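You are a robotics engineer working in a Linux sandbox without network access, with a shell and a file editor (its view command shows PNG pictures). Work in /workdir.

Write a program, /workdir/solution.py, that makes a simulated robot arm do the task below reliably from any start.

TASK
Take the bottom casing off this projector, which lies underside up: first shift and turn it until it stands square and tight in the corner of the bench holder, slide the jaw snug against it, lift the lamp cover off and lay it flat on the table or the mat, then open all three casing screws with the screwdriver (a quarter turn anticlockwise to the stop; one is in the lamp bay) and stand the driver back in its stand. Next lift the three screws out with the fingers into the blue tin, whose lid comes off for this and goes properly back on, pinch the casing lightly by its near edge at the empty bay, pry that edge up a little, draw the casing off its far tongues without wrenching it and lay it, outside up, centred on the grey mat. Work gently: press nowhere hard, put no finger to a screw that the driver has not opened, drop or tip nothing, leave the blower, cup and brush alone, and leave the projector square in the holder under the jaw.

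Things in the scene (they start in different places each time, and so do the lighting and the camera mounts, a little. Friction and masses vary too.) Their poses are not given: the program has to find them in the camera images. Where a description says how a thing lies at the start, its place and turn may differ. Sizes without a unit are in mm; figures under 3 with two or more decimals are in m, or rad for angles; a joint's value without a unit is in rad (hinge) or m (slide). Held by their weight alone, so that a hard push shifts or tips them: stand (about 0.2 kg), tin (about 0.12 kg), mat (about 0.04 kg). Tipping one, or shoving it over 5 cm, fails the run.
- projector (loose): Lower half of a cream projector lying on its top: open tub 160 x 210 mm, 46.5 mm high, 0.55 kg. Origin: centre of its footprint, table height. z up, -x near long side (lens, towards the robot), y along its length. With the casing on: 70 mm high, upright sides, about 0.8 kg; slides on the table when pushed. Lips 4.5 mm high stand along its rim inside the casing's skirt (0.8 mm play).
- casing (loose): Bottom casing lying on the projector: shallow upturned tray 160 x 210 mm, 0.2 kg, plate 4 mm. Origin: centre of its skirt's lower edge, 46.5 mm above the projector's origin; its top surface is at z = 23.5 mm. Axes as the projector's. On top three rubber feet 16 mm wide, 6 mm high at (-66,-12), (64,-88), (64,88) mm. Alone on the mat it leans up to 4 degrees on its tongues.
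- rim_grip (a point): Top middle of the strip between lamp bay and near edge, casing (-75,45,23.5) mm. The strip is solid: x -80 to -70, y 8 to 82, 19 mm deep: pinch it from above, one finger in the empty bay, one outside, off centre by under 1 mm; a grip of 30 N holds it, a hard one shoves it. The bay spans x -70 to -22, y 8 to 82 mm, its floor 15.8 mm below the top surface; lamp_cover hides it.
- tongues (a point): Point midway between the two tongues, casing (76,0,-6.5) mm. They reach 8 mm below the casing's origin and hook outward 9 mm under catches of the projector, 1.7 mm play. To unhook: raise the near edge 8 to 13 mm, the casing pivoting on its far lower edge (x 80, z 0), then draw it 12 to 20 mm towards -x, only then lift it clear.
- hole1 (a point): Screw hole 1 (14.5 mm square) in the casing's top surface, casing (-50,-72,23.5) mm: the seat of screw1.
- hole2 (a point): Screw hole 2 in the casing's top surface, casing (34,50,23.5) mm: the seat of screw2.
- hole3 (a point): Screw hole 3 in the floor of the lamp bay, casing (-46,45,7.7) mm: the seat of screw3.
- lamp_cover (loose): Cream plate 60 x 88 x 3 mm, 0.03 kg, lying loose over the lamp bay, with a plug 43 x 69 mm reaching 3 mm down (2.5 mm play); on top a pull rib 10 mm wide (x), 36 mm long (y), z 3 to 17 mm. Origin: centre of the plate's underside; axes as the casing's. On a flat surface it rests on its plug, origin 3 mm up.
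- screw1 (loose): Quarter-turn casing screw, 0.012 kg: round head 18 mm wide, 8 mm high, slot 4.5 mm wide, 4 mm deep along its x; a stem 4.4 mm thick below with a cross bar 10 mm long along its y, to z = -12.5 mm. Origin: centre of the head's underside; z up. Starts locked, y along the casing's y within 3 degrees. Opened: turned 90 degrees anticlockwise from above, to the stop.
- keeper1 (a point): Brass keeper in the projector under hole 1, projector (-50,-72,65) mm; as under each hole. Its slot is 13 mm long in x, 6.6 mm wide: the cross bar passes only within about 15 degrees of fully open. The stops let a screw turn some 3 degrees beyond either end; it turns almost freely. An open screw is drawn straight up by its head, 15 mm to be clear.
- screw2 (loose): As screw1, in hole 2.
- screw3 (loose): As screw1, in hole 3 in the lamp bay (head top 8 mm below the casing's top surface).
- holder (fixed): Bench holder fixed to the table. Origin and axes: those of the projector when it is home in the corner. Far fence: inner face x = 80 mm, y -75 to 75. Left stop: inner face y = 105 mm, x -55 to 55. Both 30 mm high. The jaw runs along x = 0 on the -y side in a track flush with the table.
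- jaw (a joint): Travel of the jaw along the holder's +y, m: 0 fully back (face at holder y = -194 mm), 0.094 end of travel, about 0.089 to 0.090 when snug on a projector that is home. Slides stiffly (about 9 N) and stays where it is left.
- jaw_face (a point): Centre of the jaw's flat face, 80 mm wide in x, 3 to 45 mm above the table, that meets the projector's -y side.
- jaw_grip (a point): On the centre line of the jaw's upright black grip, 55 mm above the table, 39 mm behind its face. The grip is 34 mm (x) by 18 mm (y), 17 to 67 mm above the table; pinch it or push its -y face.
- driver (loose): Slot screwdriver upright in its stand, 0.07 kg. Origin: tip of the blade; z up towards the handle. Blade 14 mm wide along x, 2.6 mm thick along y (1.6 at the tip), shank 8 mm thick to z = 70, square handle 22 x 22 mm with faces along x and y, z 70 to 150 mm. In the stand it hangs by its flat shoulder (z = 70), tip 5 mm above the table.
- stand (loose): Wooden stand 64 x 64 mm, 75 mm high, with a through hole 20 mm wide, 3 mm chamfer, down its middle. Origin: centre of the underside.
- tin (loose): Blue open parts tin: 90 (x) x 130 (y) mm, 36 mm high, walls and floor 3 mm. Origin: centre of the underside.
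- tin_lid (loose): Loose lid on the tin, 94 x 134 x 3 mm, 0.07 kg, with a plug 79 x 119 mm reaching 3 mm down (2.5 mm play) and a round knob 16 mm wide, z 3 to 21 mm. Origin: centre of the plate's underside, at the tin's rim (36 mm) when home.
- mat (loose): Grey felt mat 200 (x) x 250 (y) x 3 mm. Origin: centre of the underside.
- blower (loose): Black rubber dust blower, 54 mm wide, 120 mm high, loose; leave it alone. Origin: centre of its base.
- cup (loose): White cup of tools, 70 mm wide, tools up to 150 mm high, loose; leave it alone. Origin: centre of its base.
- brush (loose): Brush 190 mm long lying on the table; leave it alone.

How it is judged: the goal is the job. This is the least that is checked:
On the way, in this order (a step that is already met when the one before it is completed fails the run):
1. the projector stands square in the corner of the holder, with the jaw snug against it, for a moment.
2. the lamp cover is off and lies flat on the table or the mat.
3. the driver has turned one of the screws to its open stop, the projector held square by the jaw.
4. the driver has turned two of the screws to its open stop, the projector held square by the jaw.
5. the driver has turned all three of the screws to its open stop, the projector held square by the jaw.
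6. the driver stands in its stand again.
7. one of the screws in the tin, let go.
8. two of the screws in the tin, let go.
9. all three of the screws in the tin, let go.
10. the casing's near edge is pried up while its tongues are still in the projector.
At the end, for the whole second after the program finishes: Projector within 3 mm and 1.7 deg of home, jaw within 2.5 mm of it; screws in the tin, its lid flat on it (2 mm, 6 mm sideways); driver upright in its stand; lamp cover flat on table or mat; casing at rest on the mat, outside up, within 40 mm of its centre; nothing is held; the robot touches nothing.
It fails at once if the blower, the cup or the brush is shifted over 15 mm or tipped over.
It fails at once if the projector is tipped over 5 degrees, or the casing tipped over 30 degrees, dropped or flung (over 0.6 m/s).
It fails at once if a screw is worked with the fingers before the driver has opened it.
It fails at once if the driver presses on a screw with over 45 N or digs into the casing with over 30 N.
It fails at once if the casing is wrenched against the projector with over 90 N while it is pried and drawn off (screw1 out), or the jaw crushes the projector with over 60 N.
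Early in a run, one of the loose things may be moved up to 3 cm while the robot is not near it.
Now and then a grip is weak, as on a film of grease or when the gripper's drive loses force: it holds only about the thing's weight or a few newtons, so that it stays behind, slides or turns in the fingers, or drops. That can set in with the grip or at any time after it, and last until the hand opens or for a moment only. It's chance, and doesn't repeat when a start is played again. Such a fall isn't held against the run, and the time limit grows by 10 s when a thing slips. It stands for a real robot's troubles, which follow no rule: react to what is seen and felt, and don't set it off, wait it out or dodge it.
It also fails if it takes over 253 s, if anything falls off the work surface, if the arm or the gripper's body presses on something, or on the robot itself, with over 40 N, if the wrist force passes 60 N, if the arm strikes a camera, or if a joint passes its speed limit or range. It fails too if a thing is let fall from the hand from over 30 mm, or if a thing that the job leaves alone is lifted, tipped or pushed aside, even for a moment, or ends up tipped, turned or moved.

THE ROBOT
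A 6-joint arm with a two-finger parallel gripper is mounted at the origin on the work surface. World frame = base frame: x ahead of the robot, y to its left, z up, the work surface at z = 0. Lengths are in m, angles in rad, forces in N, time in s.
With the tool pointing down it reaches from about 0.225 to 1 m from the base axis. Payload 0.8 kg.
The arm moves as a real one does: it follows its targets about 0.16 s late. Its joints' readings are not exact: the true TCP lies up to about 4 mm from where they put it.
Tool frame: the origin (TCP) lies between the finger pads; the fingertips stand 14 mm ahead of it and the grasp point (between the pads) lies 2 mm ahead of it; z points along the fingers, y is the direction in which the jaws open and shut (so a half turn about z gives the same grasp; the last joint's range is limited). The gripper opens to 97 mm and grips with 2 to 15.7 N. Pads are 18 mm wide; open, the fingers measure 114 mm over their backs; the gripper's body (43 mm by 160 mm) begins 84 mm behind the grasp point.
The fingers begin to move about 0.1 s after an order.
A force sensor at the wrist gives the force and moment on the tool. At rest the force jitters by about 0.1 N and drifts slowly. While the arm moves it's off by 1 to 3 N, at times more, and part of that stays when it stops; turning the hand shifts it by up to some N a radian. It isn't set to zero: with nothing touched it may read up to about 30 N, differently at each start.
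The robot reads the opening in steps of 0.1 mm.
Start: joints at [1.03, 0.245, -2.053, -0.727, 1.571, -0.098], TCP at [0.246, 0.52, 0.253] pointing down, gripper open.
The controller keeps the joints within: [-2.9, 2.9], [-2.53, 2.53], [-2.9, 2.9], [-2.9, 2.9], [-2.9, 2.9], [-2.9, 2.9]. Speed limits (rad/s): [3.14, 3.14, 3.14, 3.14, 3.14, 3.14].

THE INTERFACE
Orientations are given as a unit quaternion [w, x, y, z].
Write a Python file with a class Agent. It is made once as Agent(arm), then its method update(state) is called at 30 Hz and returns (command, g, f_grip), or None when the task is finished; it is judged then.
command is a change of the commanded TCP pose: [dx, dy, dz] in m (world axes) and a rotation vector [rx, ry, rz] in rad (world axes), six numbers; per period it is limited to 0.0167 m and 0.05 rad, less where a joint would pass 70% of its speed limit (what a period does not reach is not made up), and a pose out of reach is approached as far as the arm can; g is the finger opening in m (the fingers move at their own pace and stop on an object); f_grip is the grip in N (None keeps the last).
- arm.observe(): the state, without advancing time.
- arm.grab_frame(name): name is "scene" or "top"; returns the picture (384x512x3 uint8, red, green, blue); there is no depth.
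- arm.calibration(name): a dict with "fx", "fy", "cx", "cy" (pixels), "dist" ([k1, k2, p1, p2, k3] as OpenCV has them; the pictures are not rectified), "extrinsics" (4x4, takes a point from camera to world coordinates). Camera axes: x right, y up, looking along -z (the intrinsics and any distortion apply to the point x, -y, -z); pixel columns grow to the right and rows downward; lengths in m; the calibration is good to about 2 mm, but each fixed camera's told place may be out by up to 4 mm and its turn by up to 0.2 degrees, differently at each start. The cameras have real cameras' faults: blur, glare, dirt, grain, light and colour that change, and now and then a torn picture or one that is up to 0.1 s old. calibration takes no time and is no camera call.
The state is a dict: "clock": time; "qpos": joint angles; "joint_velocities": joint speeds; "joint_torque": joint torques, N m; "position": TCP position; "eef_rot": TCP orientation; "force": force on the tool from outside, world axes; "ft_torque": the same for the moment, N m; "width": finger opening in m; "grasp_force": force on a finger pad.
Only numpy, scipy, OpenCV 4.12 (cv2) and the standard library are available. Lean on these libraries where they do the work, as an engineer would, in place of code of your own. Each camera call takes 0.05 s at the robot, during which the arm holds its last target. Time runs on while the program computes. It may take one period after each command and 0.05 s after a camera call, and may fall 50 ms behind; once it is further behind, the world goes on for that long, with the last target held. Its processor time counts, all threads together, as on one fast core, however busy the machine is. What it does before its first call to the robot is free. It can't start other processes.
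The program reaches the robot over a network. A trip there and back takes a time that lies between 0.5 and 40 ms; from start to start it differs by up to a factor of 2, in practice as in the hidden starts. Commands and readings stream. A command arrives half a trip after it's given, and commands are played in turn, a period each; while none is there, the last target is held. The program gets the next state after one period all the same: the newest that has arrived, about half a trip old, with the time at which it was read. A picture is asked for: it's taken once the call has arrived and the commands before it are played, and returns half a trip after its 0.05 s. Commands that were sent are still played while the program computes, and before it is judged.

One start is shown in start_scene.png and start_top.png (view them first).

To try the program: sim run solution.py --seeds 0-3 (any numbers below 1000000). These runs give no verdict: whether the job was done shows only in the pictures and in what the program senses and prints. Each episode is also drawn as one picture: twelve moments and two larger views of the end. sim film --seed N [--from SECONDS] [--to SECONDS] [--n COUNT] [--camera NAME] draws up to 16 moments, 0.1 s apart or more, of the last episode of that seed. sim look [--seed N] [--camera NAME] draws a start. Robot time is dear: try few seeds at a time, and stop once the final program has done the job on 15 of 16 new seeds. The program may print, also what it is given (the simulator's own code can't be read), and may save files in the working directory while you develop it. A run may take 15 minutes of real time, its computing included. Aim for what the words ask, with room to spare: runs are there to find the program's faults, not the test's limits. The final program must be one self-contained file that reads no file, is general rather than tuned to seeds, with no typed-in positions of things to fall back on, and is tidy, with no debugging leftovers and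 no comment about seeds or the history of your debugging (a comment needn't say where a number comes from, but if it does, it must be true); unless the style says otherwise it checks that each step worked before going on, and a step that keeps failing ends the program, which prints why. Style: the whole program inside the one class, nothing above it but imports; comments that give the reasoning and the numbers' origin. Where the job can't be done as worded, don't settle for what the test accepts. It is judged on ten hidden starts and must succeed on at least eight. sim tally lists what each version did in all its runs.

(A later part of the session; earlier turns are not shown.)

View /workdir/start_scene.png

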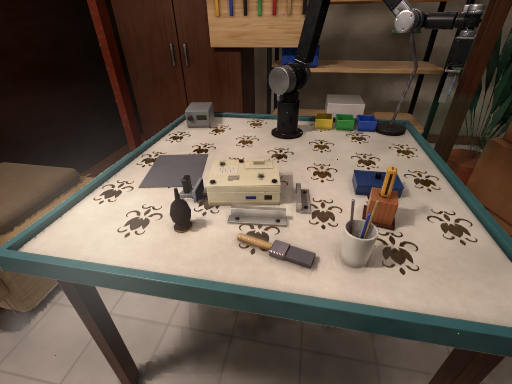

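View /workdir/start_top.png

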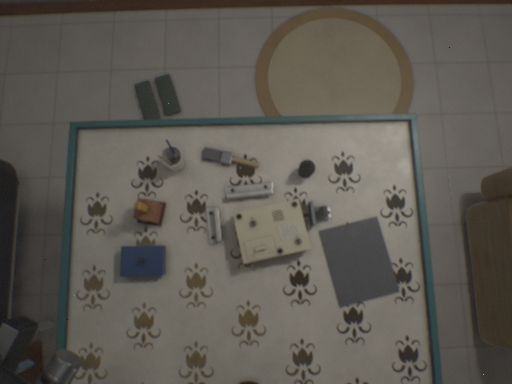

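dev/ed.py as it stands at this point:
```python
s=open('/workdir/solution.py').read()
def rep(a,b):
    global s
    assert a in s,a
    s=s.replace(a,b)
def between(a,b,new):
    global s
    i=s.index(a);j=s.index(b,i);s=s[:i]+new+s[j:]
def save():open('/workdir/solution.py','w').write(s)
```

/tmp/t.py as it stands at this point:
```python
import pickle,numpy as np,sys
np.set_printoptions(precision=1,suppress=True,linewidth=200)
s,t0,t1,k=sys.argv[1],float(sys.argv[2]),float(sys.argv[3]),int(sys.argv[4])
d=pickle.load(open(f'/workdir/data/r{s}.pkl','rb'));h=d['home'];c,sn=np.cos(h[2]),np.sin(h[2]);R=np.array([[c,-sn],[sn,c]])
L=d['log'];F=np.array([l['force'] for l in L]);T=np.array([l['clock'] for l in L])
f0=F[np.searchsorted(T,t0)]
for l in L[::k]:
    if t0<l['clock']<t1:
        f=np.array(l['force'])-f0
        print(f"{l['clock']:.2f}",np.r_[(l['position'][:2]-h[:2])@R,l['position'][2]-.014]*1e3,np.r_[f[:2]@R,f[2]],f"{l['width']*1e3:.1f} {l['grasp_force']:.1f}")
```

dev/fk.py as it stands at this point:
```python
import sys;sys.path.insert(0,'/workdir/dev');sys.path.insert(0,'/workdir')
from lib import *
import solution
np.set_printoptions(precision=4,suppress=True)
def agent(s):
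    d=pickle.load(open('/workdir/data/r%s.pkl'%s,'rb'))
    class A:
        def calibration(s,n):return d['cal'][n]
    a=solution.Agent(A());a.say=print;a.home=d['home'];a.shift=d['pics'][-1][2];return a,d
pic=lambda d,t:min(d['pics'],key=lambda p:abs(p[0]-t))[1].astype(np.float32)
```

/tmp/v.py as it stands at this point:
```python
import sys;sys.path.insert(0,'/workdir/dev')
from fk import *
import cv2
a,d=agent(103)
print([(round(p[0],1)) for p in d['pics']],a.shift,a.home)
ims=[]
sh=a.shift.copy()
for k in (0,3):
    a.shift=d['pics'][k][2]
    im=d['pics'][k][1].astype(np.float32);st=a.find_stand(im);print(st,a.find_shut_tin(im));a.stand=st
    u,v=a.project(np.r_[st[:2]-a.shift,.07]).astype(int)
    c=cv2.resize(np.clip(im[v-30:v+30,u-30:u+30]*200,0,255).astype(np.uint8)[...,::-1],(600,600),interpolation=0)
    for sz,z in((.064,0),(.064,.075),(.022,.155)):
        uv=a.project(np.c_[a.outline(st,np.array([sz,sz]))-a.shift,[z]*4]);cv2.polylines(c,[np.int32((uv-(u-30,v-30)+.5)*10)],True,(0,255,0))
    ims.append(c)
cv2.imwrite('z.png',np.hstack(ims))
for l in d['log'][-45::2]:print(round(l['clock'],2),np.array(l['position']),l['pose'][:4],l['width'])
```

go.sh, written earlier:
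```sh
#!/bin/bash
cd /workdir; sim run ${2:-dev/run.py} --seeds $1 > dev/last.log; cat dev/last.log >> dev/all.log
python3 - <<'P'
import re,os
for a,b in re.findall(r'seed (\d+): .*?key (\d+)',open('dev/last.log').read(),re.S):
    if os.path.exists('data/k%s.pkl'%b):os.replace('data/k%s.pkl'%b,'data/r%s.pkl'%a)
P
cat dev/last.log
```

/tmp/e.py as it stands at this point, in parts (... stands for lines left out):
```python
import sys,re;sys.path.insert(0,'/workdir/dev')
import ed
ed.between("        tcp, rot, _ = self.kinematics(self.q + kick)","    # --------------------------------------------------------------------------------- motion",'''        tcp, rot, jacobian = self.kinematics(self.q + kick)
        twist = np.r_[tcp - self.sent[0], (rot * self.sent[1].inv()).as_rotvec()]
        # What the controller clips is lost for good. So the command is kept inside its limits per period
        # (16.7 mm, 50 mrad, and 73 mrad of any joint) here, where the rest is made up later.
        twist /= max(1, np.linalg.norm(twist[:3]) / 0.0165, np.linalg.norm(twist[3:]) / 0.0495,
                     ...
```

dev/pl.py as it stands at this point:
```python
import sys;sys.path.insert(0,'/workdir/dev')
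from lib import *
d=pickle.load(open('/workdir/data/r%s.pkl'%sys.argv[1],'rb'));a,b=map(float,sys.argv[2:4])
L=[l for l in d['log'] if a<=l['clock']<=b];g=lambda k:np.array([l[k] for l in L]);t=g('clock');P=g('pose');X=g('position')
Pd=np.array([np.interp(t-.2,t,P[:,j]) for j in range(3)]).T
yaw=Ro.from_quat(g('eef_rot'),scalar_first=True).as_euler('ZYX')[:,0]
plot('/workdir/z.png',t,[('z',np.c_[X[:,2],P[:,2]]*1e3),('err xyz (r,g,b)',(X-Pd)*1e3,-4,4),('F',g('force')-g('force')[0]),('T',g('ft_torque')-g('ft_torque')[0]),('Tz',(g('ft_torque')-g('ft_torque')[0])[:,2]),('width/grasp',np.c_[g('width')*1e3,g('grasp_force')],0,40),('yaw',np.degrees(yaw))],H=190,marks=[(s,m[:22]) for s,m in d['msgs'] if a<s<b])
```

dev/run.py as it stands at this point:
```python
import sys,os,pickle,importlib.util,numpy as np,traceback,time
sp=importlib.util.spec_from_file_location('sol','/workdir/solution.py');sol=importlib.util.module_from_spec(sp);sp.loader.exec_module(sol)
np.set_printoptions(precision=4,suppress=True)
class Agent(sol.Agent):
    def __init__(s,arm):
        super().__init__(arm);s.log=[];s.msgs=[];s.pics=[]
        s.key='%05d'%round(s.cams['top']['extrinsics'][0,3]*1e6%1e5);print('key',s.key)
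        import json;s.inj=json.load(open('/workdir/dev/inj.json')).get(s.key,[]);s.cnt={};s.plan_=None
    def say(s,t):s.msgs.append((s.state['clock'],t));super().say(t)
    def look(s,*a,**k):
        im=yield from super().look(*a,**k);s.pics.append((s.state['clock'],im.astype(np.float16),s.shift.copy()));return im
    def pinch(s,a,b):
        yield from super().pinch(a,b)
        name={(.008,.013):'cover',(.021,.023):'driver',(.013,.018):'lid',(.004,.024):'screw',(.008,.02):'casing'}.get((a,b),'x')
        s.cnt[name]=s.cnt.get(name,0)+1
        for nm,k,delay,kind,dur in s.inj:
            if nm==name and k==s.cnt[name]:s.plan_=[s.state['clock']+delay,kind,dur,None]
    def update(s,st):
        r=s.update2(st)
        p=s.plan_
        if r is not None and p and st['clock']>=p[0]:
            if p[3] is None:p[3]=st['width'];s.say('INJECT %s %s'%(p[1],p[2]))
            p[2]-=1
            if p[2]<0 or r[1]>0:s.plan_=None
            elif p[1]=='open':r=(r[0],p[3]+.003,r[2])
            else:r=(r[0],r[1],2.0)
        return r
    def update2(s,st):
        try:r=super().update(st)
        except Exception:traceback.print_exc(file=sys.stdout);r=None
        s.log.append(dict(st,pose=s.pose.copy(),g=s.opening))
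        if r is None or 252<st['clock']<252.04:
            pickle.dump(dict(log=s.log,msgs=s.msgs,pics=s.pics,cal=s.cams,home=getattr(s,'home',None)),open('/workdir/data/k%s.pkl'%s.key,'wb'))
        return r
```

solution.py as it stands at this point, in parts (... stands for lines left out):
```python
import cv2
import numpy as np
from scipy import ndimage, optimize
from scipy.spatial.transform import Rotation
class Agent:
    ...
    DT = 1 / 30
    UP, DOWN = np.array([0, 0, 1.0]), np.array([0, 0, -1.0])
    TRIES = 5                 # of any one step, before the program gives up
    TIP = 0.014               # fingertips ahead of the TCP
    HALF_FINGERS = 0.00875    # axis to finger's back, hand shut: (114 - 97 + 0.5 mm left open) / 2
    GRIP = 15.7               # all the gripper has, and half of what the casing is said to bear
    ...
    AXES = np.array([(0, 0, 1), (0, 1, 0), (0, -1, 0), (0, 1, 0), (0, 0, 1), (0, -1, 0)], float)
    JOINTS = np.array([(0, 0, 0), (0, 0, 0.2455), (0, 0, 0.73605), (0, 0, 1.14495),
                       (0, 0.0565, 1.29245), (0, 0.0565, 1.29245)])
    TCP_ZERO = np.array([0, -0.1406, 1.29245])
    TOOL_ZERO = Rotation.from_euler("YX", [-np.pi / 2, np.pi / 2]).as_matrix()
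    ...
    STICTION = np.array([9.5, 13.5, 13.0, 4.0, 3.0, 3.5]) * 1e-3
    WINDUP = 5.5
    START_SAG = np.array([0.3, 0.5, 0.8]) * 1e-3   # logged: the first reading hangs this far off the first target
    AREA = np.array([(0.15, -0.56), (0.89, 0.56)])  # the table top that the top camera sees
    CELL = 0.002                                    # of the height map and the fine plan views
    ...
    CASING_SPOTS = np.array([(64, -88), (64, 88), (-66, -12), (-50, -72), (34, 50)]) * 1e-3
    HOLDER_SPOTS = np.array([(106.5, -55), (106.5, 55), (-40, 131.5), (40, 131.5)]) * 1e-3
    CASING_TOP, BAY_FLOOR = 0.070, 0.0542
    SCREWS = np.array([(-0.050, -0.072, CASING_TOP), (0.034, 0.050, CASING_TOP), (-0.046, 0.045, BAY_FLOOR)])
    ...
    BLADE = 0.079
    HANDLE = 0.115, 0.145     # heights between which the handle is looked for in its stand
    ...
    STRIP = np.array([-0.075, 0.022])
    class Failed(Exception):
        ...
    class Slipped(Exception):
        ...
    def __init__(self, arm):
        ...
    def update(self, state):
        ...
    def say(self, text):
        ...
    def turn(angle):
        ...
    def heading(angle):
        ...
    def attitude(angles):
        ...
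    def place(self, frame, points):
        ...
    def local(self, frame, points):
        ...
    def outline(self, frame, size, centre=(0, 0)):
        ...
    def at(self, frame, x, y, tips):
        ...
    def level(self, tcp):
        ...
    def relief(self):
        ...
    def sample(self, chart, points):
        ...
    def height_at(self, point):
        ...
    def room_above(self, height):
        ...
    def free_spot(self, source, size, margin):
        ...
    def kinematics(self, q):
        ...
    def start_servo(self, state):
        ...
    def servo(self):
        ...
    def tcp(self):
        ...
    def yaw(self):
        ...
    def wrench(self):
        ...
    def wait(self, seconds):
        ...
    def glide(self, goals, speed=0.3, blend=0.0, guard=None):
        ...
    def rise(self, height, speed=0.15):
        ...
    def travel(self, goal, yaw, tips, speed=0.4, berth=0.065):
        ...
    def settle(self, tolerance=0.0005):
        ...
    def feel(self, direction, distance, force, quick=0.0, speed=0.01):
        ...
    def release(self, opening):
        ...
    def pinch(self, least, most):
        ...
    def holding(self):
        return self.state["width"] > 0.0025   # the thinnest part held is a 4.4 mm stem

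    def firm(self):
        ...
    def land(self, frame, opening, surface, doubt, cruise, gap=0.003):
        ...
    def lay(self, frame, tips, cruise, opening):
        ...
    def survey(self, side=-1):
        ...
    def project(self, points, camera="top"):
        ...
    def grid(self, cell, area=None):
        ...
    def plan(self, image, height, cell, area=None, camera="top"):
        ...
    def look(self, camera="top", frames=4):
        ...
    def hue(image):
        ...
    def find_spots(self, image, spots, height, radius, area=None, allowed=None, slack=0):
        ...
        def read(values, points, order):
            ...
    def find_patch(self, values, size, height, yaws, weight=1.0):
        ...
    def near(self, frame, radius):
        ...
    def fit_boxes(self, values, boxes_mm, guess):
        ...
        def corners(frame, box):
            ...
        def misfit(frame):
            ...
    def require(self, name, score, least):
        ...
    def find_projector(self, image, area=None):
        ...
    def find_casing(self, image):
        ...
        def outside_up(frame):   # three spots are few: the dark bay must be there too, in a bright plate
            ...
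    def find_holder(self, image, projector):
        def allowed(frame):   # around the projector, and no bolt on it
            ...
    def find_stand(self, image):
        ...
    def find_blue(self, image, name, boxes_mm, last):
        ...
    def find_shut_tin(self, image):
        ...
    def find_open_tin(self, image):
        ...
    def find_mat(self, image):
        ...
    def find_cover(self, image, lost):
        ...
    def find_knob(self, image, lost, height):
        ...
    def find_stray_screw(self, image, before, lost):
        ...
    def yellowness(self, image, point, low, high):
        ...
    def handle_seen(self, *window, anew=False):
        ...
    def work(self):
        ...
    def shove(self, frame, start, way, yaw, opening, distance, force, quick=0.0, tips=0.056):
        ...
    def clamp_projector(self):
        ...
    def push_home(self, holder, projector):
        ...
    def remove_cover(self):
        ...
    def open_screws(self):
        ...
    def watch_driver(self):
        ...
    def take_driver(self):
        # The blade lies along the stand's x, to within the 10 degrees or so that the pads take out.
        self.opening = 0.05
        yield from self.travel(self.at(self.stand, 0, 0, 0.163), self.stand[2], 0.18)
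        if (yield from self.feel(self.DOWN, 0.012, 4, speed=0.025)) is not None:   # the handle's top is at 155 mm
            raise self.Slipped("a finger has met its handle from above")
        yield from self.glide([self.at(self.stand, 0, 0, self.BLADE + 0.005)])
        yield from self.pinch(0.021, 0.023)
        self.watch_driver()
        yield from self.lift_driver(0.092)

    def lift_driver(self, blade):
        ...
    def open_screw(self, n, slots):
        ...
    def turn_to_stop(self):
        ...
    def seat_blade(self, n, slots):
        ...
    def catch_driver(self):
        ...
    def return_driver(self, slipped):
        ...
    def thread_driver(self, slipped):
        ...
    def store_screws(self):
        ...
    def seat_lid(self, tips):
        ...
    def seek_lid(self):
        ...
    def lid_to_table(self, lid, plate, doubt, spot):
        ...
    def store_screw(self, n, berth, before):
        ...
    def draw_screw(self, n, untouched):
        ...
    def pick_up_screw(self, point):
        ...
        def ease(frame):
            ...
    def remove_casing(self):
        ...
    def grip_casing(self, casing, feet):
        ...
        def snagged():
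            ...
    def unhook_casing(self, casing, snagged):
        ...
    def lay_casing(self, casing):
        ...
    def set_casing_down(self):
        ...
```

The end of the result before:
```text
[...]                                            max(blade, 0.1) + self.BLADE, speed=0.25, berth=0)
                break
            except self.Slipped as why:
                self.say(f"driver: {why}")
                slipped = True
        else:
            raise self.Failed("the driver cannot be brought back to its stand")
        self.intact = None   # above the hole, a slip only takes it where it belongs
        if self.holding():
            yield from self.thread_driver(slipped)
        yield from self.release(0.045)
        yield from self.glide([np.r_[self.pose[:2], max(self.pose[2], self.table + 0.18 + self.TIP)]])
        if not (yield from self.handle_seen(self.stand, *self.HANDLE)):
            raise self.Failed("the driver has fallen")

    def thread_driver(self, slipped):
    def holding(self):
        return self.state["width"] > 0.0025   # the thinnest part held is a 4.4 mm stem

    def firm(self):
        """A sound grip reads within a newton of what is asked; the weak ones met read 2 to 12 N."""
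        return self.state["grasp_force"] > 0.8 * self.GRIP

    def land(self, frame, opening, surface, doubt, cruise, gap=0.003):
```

```bash
cd /workdir && cat > /tmp/e.py <<'P'
import sys,re;sys.path.insert(0,'/workdir/dev')
import ed
ed.rep('''return self.state["width"] > 0.0025   # the thinnest''','''return self.opening == 0 and self.state["width"] > 0.0025   # the thinnest''')
ed.save()
P
python3 /tmp/e.py; dev/go.sh 103,104,105,106
```

```text
seed 103: ran (169.58 s, 1.24 s of it while the program computed)
  peaks (forces smoothed over 0.04 s; joint_speed as a share of its limit): {'wrist_N': 26.84, 'joint_speed': 0.58}
  printed:
    key 25884
      37.3 s  the projector is home under the jaw
      44.5 s  the lamp cover lies on the table
      53.3 s  driver: the fingers closed to 23.1 mm
      98.9 s  the screws are open and the driver is in its stand
     141.2 s  the screws are in the tin and its lid is on
     168.2 s  the casing lies on the mat
seed 104: ran (160.06 s, 0.85 s of it while the program computed)
  peaks (forces smoothed over 0.04 s; joint_speed as a share of its limit): {'wrist_N': 26.62, 'joint_speed': 0.58}
  printed:
    key 38794
      38.3 s  the projector is home under the jaw
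      45.5 s  the lamp cover lies on the table
      88.2 s  the screws are open and the driver is in its stand
     131.2 s  the screws are in the tin and its lid is on
     158.6 s  the casing lies on the mat
seed 105: ran (177.82 s, 0.86 s of it while the program computed)
  peaks (forces smoothed over 0.04 s; joint_speed as a share of its limit): {'wrist_N': 25.59, 'joint_speed': 0.57}
  printed:
    key 09731
      36.8 s  the projector is home under the jaw
      43.9 s  the lamp cover lies on the table
      85.3 s  the screws are open and the driver is in its stand
     100.8 s  screw 1: it has moved in the fingers or left them
     119.5 s  screw 2: it has moved in the fingers or left them
     148.8 s  the screws are in the tin and its lid is on
     176.4 s  the casing lies on the mat
seed 106: ran (162.55 s, 0.9 s of it while the program computed)
  peaks (forces smoothed over 0.04 s; joint_speed as a share of its limit): {'wrist_N': 26.97, 'joint_speed': 0.57}
  printed:
    key 12488
      39.6 s  the projector is home under the jaw
      46.8 s  the lamp cover lies on the table
      87.9 s  the screws are open and the driver is in its stand
     132.6 s  the screws are in the tin and its lid is on
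     161.1 s  the casing lies on the mat
seed 103 drawn, picture: /workdir/pics/film_53_103.png
seed 104 drawn, picture: /workdir/pics/film_53_104.png
seed 105 drawn, picture: /workdir/pics/film_53_105.png
seed 106 drawn, picture: /workdir/pics/film_53_106.png
4 run
```

```bash
cd /workdir && python3 /tmp/t.py 103 50.5 54 3; python3 /tmp/t.py 103 60.5 64 3; cat > /tmp/ends.py <<'P'
import cv2,sys,glob,numpy as np,os
ims=[]
for s in sys.argv[1:]:
    f=max(glob.glob(f'/workdir/pics/film_*_{s}.png'),key=os.path.getmtime);im=cv2.imread(f)[675:]
    c=np.hstack([cv2.resize(im[110:400,70:530],None,fx=1.1,fy=1.1),cv2.resize(im[110:400,680:1140],None,fx=1.1,fy=1.1)])
    cv2.putText(c,s,(5,25),0,.9,(0,255,255),2);ims.append(c)
ims+=[ims[0]*0]*(len(ims)%2)
cv2.imwrite('/workdir/z.png',np.vstack([np.hstack(ims[i:i+2]) for i in range(0,len(ims),2)]))
P
python3 /tmp/ends.py 101 102 103 104 105 106
```

View /workdir/z.png

```text
50.60 [-184.8  324.8  162.8] [-0.  -0.4  0.3] 50.0 0.0
50.70 [-184.3  325.6  162.7] [ 0.4 -0.5  0.9] 50.0 0.0
50.80 [-184.1  326.1  162.8] [-0.  -0.7  0.9] 50.0 0.0
50.90 [-184.   326.3  162.8] [ 0.1 -0.9  0.9] 50.0 0.0
51.00 [-183.7  326.6  162.3] [ 0.1 -0.6  1. ] 50.0 0.0
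51.10 [-183.5  326.7  160.5] [ 0.6 -0.7  0.8] 50.0 0.0
51.20 [-184.   326.5  157.6] [-0.6 -1.   0.8] 50.0 0.0
51.30 [-184.   326.4  155. ] [ 0.1 -1.   0.1] 50.0 0.0
51.40 [-183.9  326.5  152.5] [-0.3 -0.6  0.3] 50.0 0.0
51.50 [-183.9  326.5  150.1] [ 0.3 -1.1  0.7] 50.0 0.0
51.60 [-183.9  326.5  148.3] [ 0.3 -0.6  0.5] 50.0 0.0
51.70 [-183.8  326.6  148.2] [-0.1 -1.  -0. ] 50.0 0.0
51.80 [-182.8  327.1  144.5] [ 0.2 -0.1  1.4] 50.0 0.0
51.90 [-183.4  326.8  132.4] [-1.5 -0.1 -0. ] 50.0 0.0
52.00 [-183.5  326.7  117.4] [ 0.8 -0.4 -0.7] 50.0 0.0
52.10 [-183.6  326.7  102.4] [ 0.5 -0.6  0.8] 50.0 0.0
52.20 [-184.   326.5   90.5] [-0.7 -1.2  0.5] 50.0 0.0
52.30 [-184.2  326.4   84.9] [ 0.3 -0.9 -0.3] 50.0 0.0
52.40 [-183.8  326.6   84.2] [-0.1 -0.9  0.6] 50.0 0.0
52.50 [-183.6  326.8   84.3] [ 0.3 -0.9  0.6] 50.0 0.0
52.60 [-183.6  326.8   84.3] [ 0.1 -0.9  0.7] 50.0 0.0
52.70 [-183.7  326.7   84.3] [ 0.1 -1.1  0.6] 50.0 0.0
52.80 [-183.7  326.7   84.1] [ 0.1 -1.1  0.5] 50.0 0.0
52.90 [-183.8  326.6   83.6] [ 0.3 -1.1  0.4] 50.0 0.0
53.00 [-183.9  326.6   83.5] [ 0.3 -1.2  0.4] 46.7 0.0
53.10 [-183.9  326.7   83.5] [0.4 0.  0.5] 34.0 0.2
53.20 [-183.8  326.6   83.6] [ 0.9 -1.1  0.5] 23.1 15.2
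53.30 [-183.7  326.6   83.6] [ 1.1 -1.2  0.5] 23.1 15.2
53.40 [-183.7  326.6   83.6] [ 1.1 -1.2  0.5] 23.1 15.2
53.50 [-183.7  326.6   83.6] [ 1.1 -1.3  0.5] 23.1 15.2
53.60 [-183.5  326.8   83.4] [-0.6 -2.6  5.7] 23.2 15.2
53.70 [-182.8  327.    83.1] [-1.7 -4.9 11.6] 23.1 15.3
53.80 [-183.4  326.8   82.8] [ 0.  -1.2  0.2] 26.2 0.0
53.90 [-183.9  326.6   82.4] [ 0.6 -0.8  0.5] 39.1 0.0
60.53 [-184.4  325.2  164.6] [0.3 0.1 0.4] 50.0 0.0
60.63 [-184.1  325.8  162.9] [ 0.1 -0.3  0.4] 50.0 0.0
60.73 [-184.   326.1  162.8] [ 0.4 -0.3  0.6] 50.0 0.0
60.83 [-184.   326.3  162.8] [ 0.3 -0.1  0.8] 50.0 0.0
60.93 [-183.7  326.5  161.9] [0.7 0.2 1. ] 50.0 0.0
61.03 [-184.3  326.2  159.1] [-0.1  0.3  0.7] 50.0 0.0
61.13 [-184.4  326.2  156.5] [ 0.9 -0.9  0.7] 50.0 0.0
61.23 [-184.2  326.3  154.1] [ 0.8 -0.2  0.8] 50.0 0.0
61.33 [-184.1  326.4  151.7] [ 0.9 -0.3  0.6] 50.0 0.0
61.43 [-184.1  326.4  149.2] [ 0.6 -0.   0.7] 50.0 0.0
61.53 [-184.   326.4  148.2] [-0.  -0.3  0.2] 50.0 0.0
61.63 [-183.4  326.8  148. ] [ 0.4 -0.5  0.8] 50.0 0.0
61.73 [-183.2  327.   141.1] [ 0.2 -0.5  0.9] 50.0 0.0
61.83 [-183.7  326.7  127.6] [-0.2  0.4  0.7] 50.0 0.0
61.93 [-183.7  326.7  112.3] [-1.2 -1.4  0.7] 50.0 0.0
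62.03 [-183.9  326.6   97.8] [ 0.7 -0.  -0. ] 50.0 0.0
62.13 [-184.3  326.3   87.8] [-0.4 -1.   0.8] 50.0 0.0
62.23 [-184.2  326.3   84.4] [0.3 0.1 1.1] 50.0 0.0
62.33 [-183.8  326.6   84.2] [ 0.5 -0.5  0.6] 50.0 0.0
62.43 [-183.7  326.7   84.3] [ 0.6 -0.3  0.6] 50.0 0.0
62.53 [-183.7  326.6   84.3] [ 0.7 -0.3  0.7] 50.0 0.0
62.63 [-183.8  326.6   84.3] [ 0.7 -0.2  0.6] 50.0 0.0
62.73 [-183.9  326.6   83.9] [ 0.5 -0.4  0.5] 50.0 0.0
62.83 [-183.9  326.5   83.6] [ 0.3 -0.3  0.8] 50.0 0.0
62.93 [-184.   326.5   83.5] [ 0.3 -0.2  0.7] 43.0 0.0
63.03 [-184.   326.5   83.5] [ 0.4 -0.2  0.8] 29.1 0.0
63.13 [-183.9  326.5   83.5] [0.3 0.  1. ] 22.8 15.3
63.23 [-183.9  326.5   83.5] [0.6 0.1 1. ] 22.8 15.3
63.33 [-183.9  326.5   83.5] [0.3 0.1 1.1] 22.8 15.3
63.43 [-183.8  326.6   84.2] [1.  0.5 0.1] 22.8 15.3
63.53 [-184.3  326.3   87.3] [ 0.1  0.3 -1.3] 22.8 15.3
63.63 [-184.1  326.4   93.8] [-0.7  0.2 -1. ] 22.8 15.3
63.73 [-184.   326.5  102.9] [-0.3  0.1  0.3] 22.8 15.3
63.83 [-183.9  326.5  113.7] [ 0.  -0.8 -0. ] 22.8 15.3
63.93 [-183.9  326.5  125.2] [ 0.5 -0.2  0.1] 22.8 15.3
```

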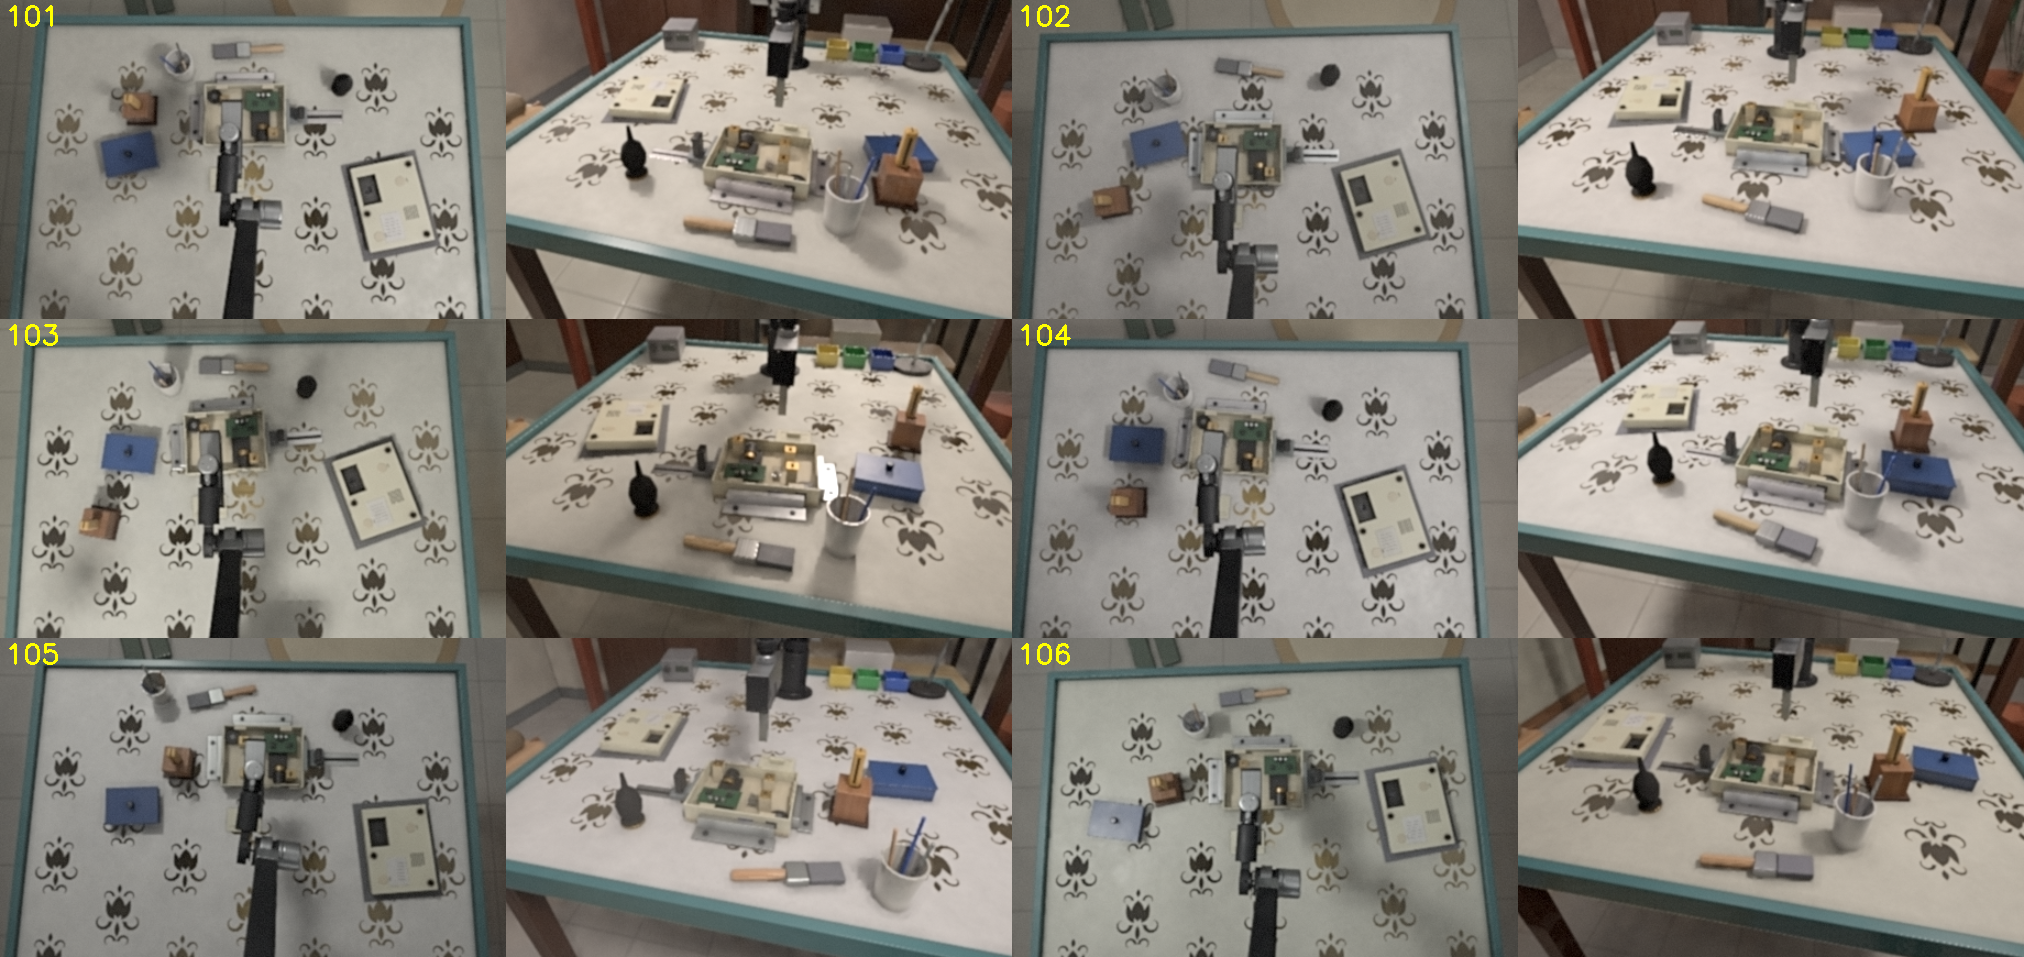

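```bash
cd /workdir && python3 /tmp/t.py 103 63 76 20; cat > /tmp/v.py <<'P'
import sys;sys.path.insert(0,'/workdir/dev')
from fk import *
import cv2,glob,re
ims=[]
for s in sorted(int(re.findall(r'r(\d+)',f)[-1]) for f in glob.glob('/workdir/data/r*.pkl')):
  try:
    a,d=agent(s)
    a.shift=d['pics'][0][2]
    im=d['pics'][0][1].astype(np.float32);st=a.find_stand(im)
    y=np.dstack([im[...,1]-im[...,2],im[...,0]-im[...,1]])
    B=[(21, 21, 75, 155), (64, 64, 0, 75), (74, 74, 0, 6)]
    f2,q2=a.fit_boxes(y,B,st)
    w=[l['width'] for l in d['log'] if .0205<l['width']<.025 and l['grasp_force']>14 and l['clock']<70]
    print(s,(f2-st)*[1e3,1e3,57.3],round(q2,2),np.round(w[3]*1e3,1) if w else None)
    u,v=a.project(np.r_[st[:2]-a.shift,.07]).astype(int)
    c=cv2.resize(np.clip(im[v-20:v+20,u-22:u+18]*220,0,255).astype(np.uint8)[...,::-1],(400,400),interpolation=cv2.INTER_CUBIC)
    for fr,col in((st,(0,255,0)),(f2,(255,0,0))):
      for sz,z in((.064,.075),(.022,.155)):
        uv=a.project(np.c_[a.outline(fr,np.array([sz,sz]))-a.shift,[z]*4]);cv2.polylines(c,[np.int32((uv-(u-22,v-20)+.5)*10)],True,col)
    cv2.putText(c,str(s),(5,25),0,.8,(0,0,255),2);ims.append(c)
  except Exception as e:print(s,repr(e))
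ims+=[ims[0]*0]*(-len(ims)%5)
cv2.imwrite('z.png',np.vstack([np.hstack(ims[i:i+5]) for i in range(0,len(ims),5)]))
P
python3 /tmp/v.py
```

View /workdir/z.png

```text
63.03 [-184.   326.5   83.5] [ 0.1 -0.1  0.2] 29.1 0.0
63.70 [-184.   326.4   99.6] [-0.3  0.2 -1.8] 22.8 15.3
64.37 [-183.9  326.5  166.4] [ 0.2 -0.7 -0.7] 22.8 15.3
65.24 [-166.9  305.3  179. ] [-0.7 -0.8  0.4] 22.8 15.3
65.91 [-60.5 172.  184.6] [-0.7 -0.4 -1.5] 22.8 15.3
66.58 [ 29.7  57.  182. ] [ 0.2 -0.5 -1.3] 22.8 15.3
67.24 [ 33.6  50.1 160.4] [ 0.2 -0.1 -0.6] 22.8 15.3
67.91 [ 33.9  49.9 155. ] [ 0.3 -0.1 -0.4] 22.8 15.3
68.58 [ 34.5  49.9 152. ] [-0.5 -0.5  2.9] 22.7 15.3
69.24 [ 33.6  49.9 152.2] [-0.1  0.2 -0.1] 22.7 15.3
69.91 [ 33.6  49.9 152.2] [ 0.4 -0.2  0.2] 22.7 15.3
70.58 [ 33.6  49.9 152.2] [ 0.2  0.2 -0.3] 22.7 15.3
71.24 [ 33.6  49.9 152.2] [-0.   0.4  1.1] 22.7 15.3
71.91 [ 33.6  49.9 152.2] [-0.6  0.2 -0.3] 22.7 15.2
72.58 [ 33.6  49.9 152.2] [1.3 0.2 0.3] 22.7 15.3
73.24 [ 34.2  49.9 175.8] [-0.2  0.1 -0.2] 22.7 15.3
74.12 [ 25.2  49.6 179.9] [-0.3 -0.9 -0.5] 22.7 15.3
74.78 [-15.2  46.8 180.6] [ 2.3  0.7 -1.2] 22.7 15.3
75.45 [-42.2  45.  164.8] [ 0.7 -0.3 -1. ] 22.7 15.3
0 [ 0.4873  0.5054 -0.1589] 0.69 21.9
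1 [0.0488 1.2064 0.6078] 0.89 21.9
2 [1.5948 2.4283 0.1944] 0.85 21.9
3 [1.7614 1.5186 0.1814] 0.91 21.9
4 [-0.2321  0.06   -0.1737] 0.93 21.9
5 [0.0159 2.0051 0.3036] 0.8 21.9
6 [-1.3544  1.0882 -0.0545] 0.82 21.9
7 [ 2.154   0.8916 -1.1256] 0.85 21.9
8 [ 0.3634  0.0624 -0.0883] 0.81 21.9
9 [0.5882 2.11   0.5923] 0.84 21.9
10 [0.0419 1.8048 0.4584] 0.89 21.9
11 [-0.5862  0.378   0.6368] 0.89 21.9
12 [ 1.1259 -0.0744 -0.6256] 0.94 22.3
13 [0.5059 0.5807 0.69  ] 0.73 21.9
14 [0.5607 0.8141 0.0948] 0.85 21.9
103 [-1.4276 -0.5629  0.0141] 0.83 23.1
104 [-0.2427  0.1589 -0.2487] 0.92 21.9
105 [ 1.5929  1.0875 -0.0644] 0.84 21.9
106 [0.9425 2.8123 0.4877] 0.88 21.9
```

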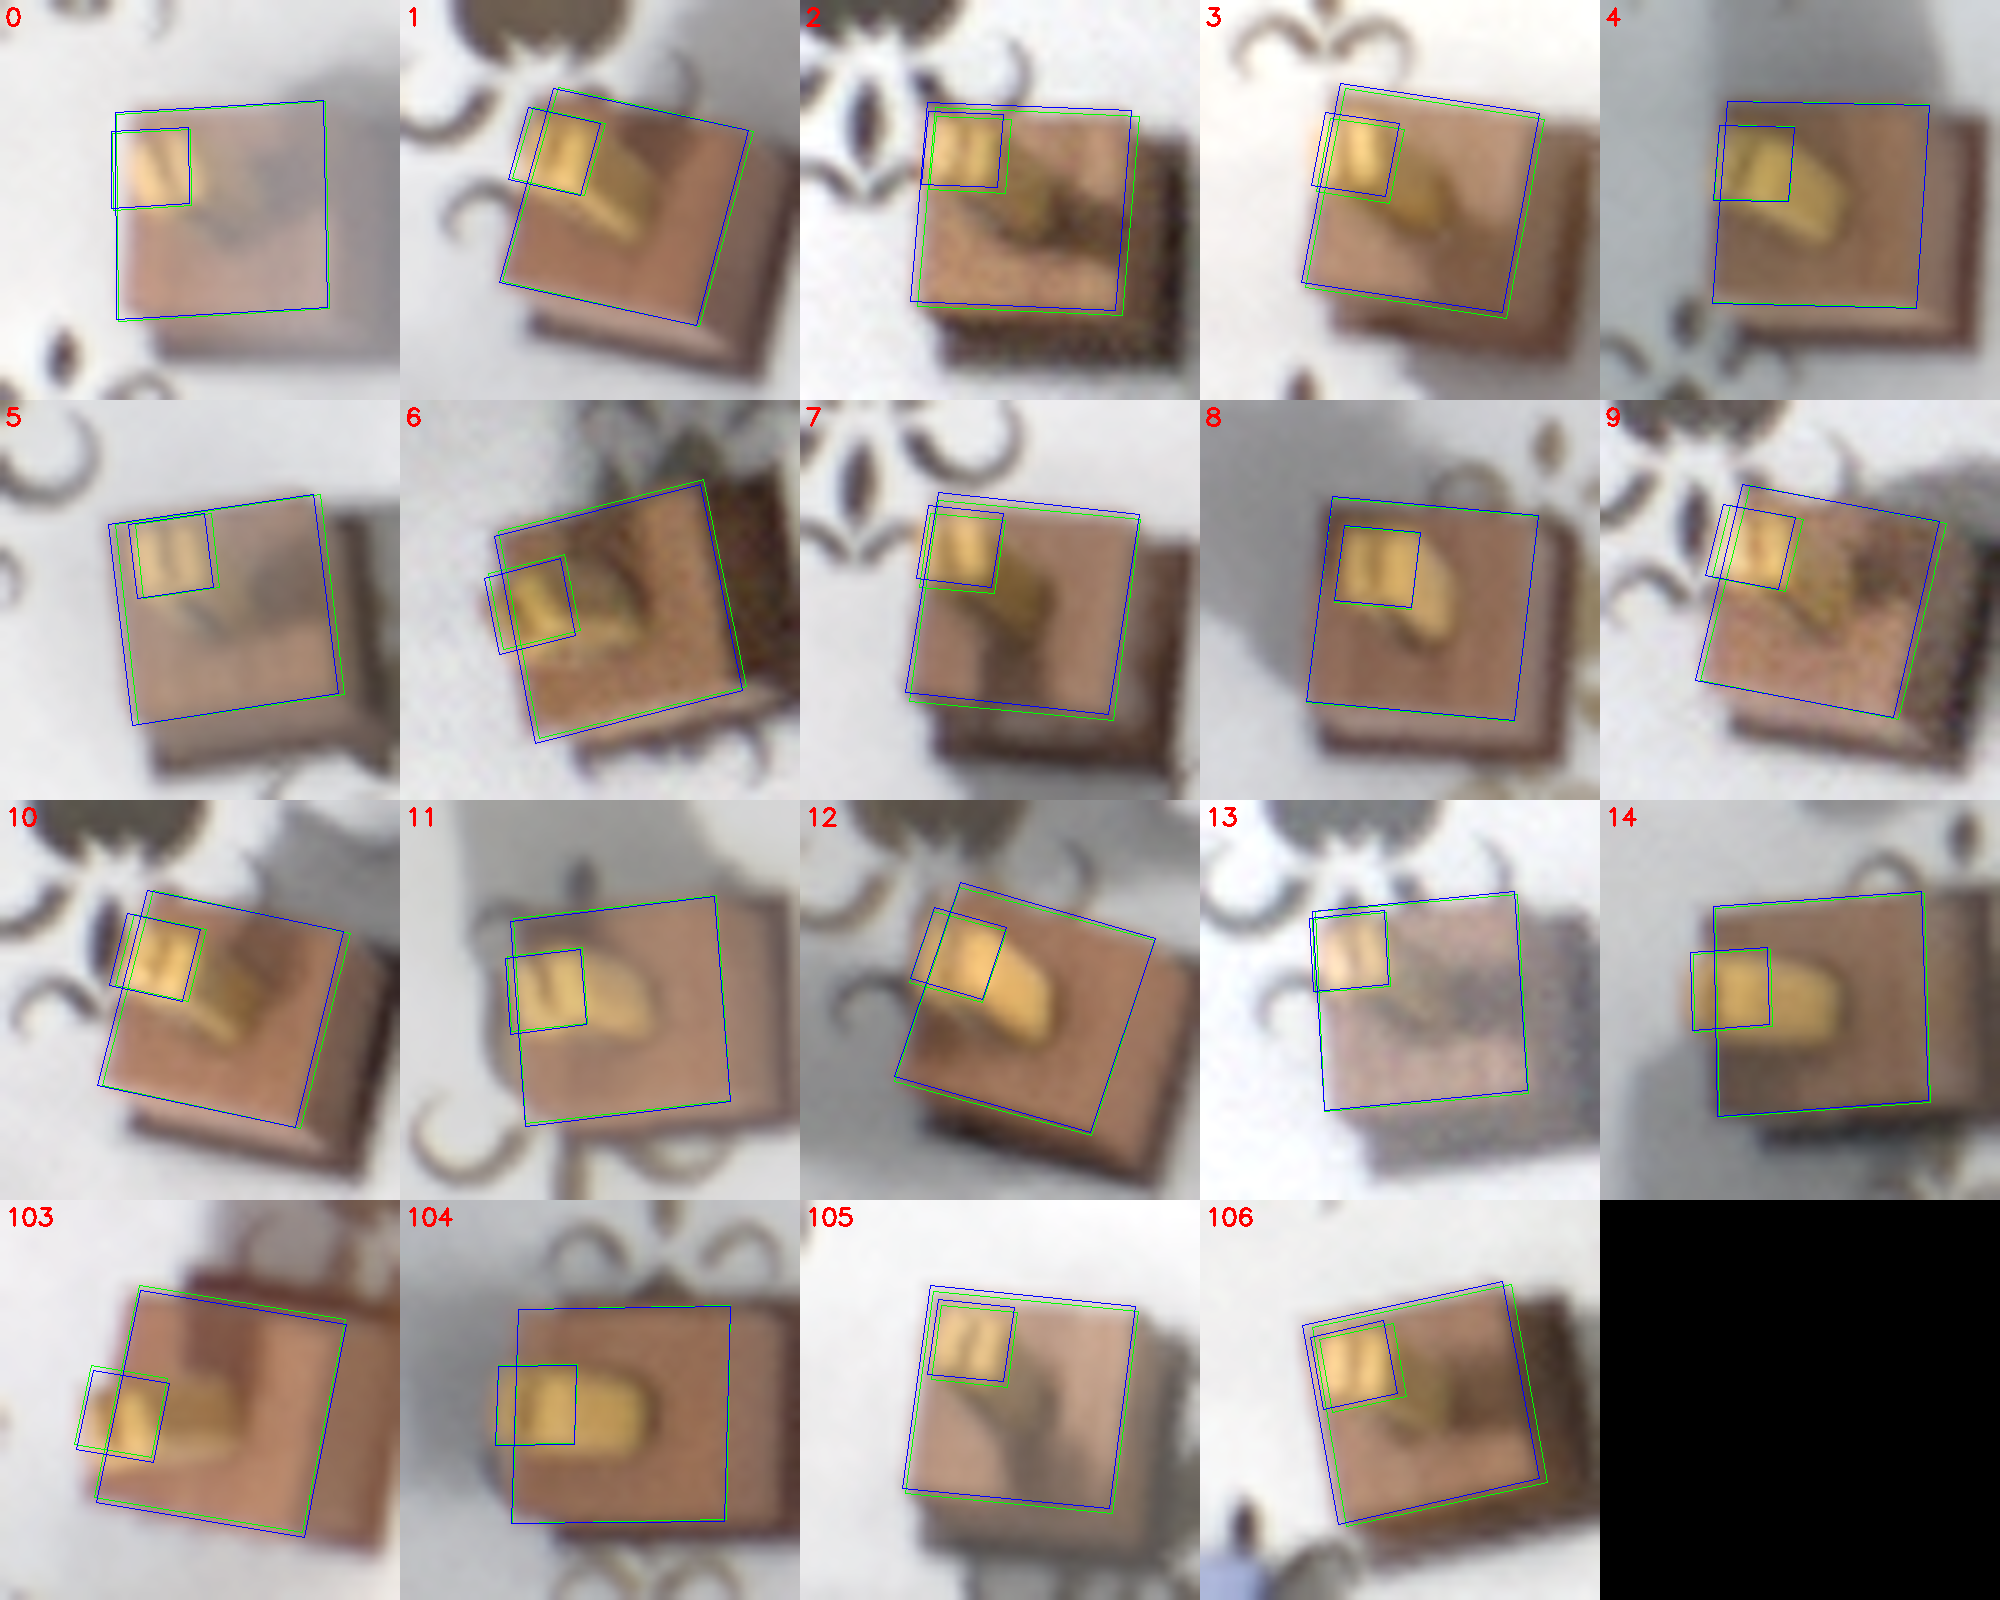

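```bash
cd /workdir && cat > /tmp/e.py <<'P'
import sys,re;sys.path.insert(0,'/workdir/dev')
import ed
ed.rep('''        # The blade lies along the stand's x, to within the 10 degrees or so that the pads take out.
''','')
ed.rep('''        yield from self.glide([self.at(self.stand, 0, 0, self.BLADE + 0.005)])
        yield from self.pinch(0.021, 0.023)
''','''        # In practice pictures the blade lay up to 25 degrees off the stand's x. The pads square the handle
        # as they close; if friction stops that short of 3 degrees (23 mm), the hand is turned a little.
        for twist in (0, 0.2, -0.2):
            yield from self.glide([np.r_[self.at(self.stand, 0, 0, self.BLADE + 0.005), self.stand[2] + twist]])
            yield from self.pinch(0.021, 0.033)
            if self.state["width"] < 0.023:
                break
            yield from self.release(0.04)
        else:
            raise self.Slipped("its handle does not lie flat between the pads")
''')
ed.save()
P
python3 /tmp/e.py; sed -i "s/(.021,.023):'driver'/(.021,.033):'driver'/" dev/run.py; sed -n '/def open_screws/,/def open_screw(/p' solution.py;  sim run solution.py --seeds 103,107-109 | tee -a dev/final.log
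```

```text
    def open_screws(self):
        slots = {1: 0.0, 2: 0.0, 0: 0.0}   # screws still to open, and how far each has been turned
        for _ in range(self.TRIES):
            # Either may have been moved since the last picture.
            image = yield from self.survey()
            self.stand, self.tin = self.find_stand(image), self.find_shut_tin(image)
            self.backdrop = yield from self.look("scene", 3)
            try:
                yield from self.take_driver()
                for n in list(slots):
                    yield from self.open_screw(n, slots)
                    del slots[n]
            except self.Slipped as why:
                self.say(f"driver: {why}")
            yield from self.return_driver(slipped=bool(slots))
            if not slots:
                return
        raise self.Failed("the screws cannot be opened")

    def watch_driver(self):
        """A long tool must not move in the fingers at all, so a weak grip counts as a slip."""
        self.intact = lambda: self.firm() and 0.021 < self.state["width"] < 0.024

    def take_driver(self):
        self.opening = 0.05
        yield from self.travel(self.at(self.stand, 0, 0, 0.163), self.stand[2], 0.18)
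        if (yield from self.feel(self.DOWN, 0.012, 4, speed=0.025)) is not None:   # the handle's top is at 155 mm
            raise self.Slipped("a finger has met its handle from above")
        # In practice pictures the blade lay up to 25 degrees off the stand's x. The pads square the handle
        # as they close; if friction stops that short of 3 degrees (23 mm), the hand is turned a little.
        for twist in (0, 0.2, -0.2):
            yield from self.glide([np.r_[self.at(self.stand, 0, 0, self.BLADE + 0.005), self.stand[2] + twist]])
            yield from self.pinch(0.021, 0.033)
            if self.state["width"] < 0.023:
                break
            yield from self.release(0.04)
        else:
            raise self.Slipped("its handle does not lie flat between the pads")
        self.watch_driver()
        yield from self.lift_driver(0.092)

    def lift_driver(self, blade):
        """Raises the blade to a height and looks whether the driver has come along: its handle should
        end 9 mm below the fingertips, which looks like up to 22 mm from the scene camera."""
        yield from self.glide([np.r_[self.pose[:2], self.table + blade + self.BLADE + self.TIP]], 0.12)
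        tips = self.level(self.pose)
        if (yield from self.handle_seen(self.pose, tips - 0.034, tips - 0.025, anew=True)):
            raise self.Slipped("it has slid down in the fingers")

    def open_screw(self, n, slots):
seed 103: ran (171.67 s, 0.71 s of it while the program computed)
  peaks (forces smoothed over 0.04 s; joint_speed as a share of its limit): {'wrist_N': 26.89, 'joint_speed': 0.59}
  printed:
      37.2 s  the projector is home under the jaw
      44.3 s  the lamp cover lies on the table
      90.8 s  the screws are open and the driver is in its stand
      96.8 s  lid: it has moved in the fingers or left them
     143.4 s  the screws are in the tin and its lid is on
     170.4 s  the casing lies on the mat
seed 107: ran (162.69 s, 0.68 s of it while the program computed)
  peaks (forces smoothed over 0.04 s; joint_speed as a share of its limit): {'wrist_N': 26.0, 'joint_speed': 0.55}
  printed:
      39.8 s  the projector is home under the jaw
      46.9 s  the lamp cover lies on the table
      89.2 s  the screws are open and the driver is in its stand
     132.3 s  the screws are in the tin and its lid is on
     161.4 s  the casing lies on the mat
seed 108: ran (161.41 s, 0.79 s of it while the program computed)
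  peaks (forces smoothed over 0.04 s; joint_speed as a share of its limit): {'wrist_N': 27.78, 'joint_speed': 0.57}
  printed:
      39.4 s  the projector is home under the jaw
      46.6 s  the lamp cover lies on the table
      87.7 s  the screws are open and the driver is in its stand
     132.8 s  the screws are in the tin and its lid is on
     160.1 s  the casing lies on the mat
seed 109: ran (100.15 s, 0.62 s of it while the program computed)
  peaks (forces smoothed over 0.04 s; joint_speed as a share of its limit): {'wrist_N': 26.74, 'joint_speed': 0.58}
  printed:
      39.9 s  the projector is home under the jaw
      43.6 s  lamp cover: it has moved in the fingers or left them
      55.3 s  the lamp cover lies on the table
      98.6 s  giving up: the driver has fallen
seed 103 drawn, picture: /workdir/pics/film_57_103.png
seed 107 drawn, picture: /workdir/pics/film_57_107.png
seed 108 drawn, picture: /workdir/pics/film_57_108.png
seed 109 drawn, picture: /workdir/pics/film_57_109.png
4 run
```

View /workdir/pics/film_57_109.png

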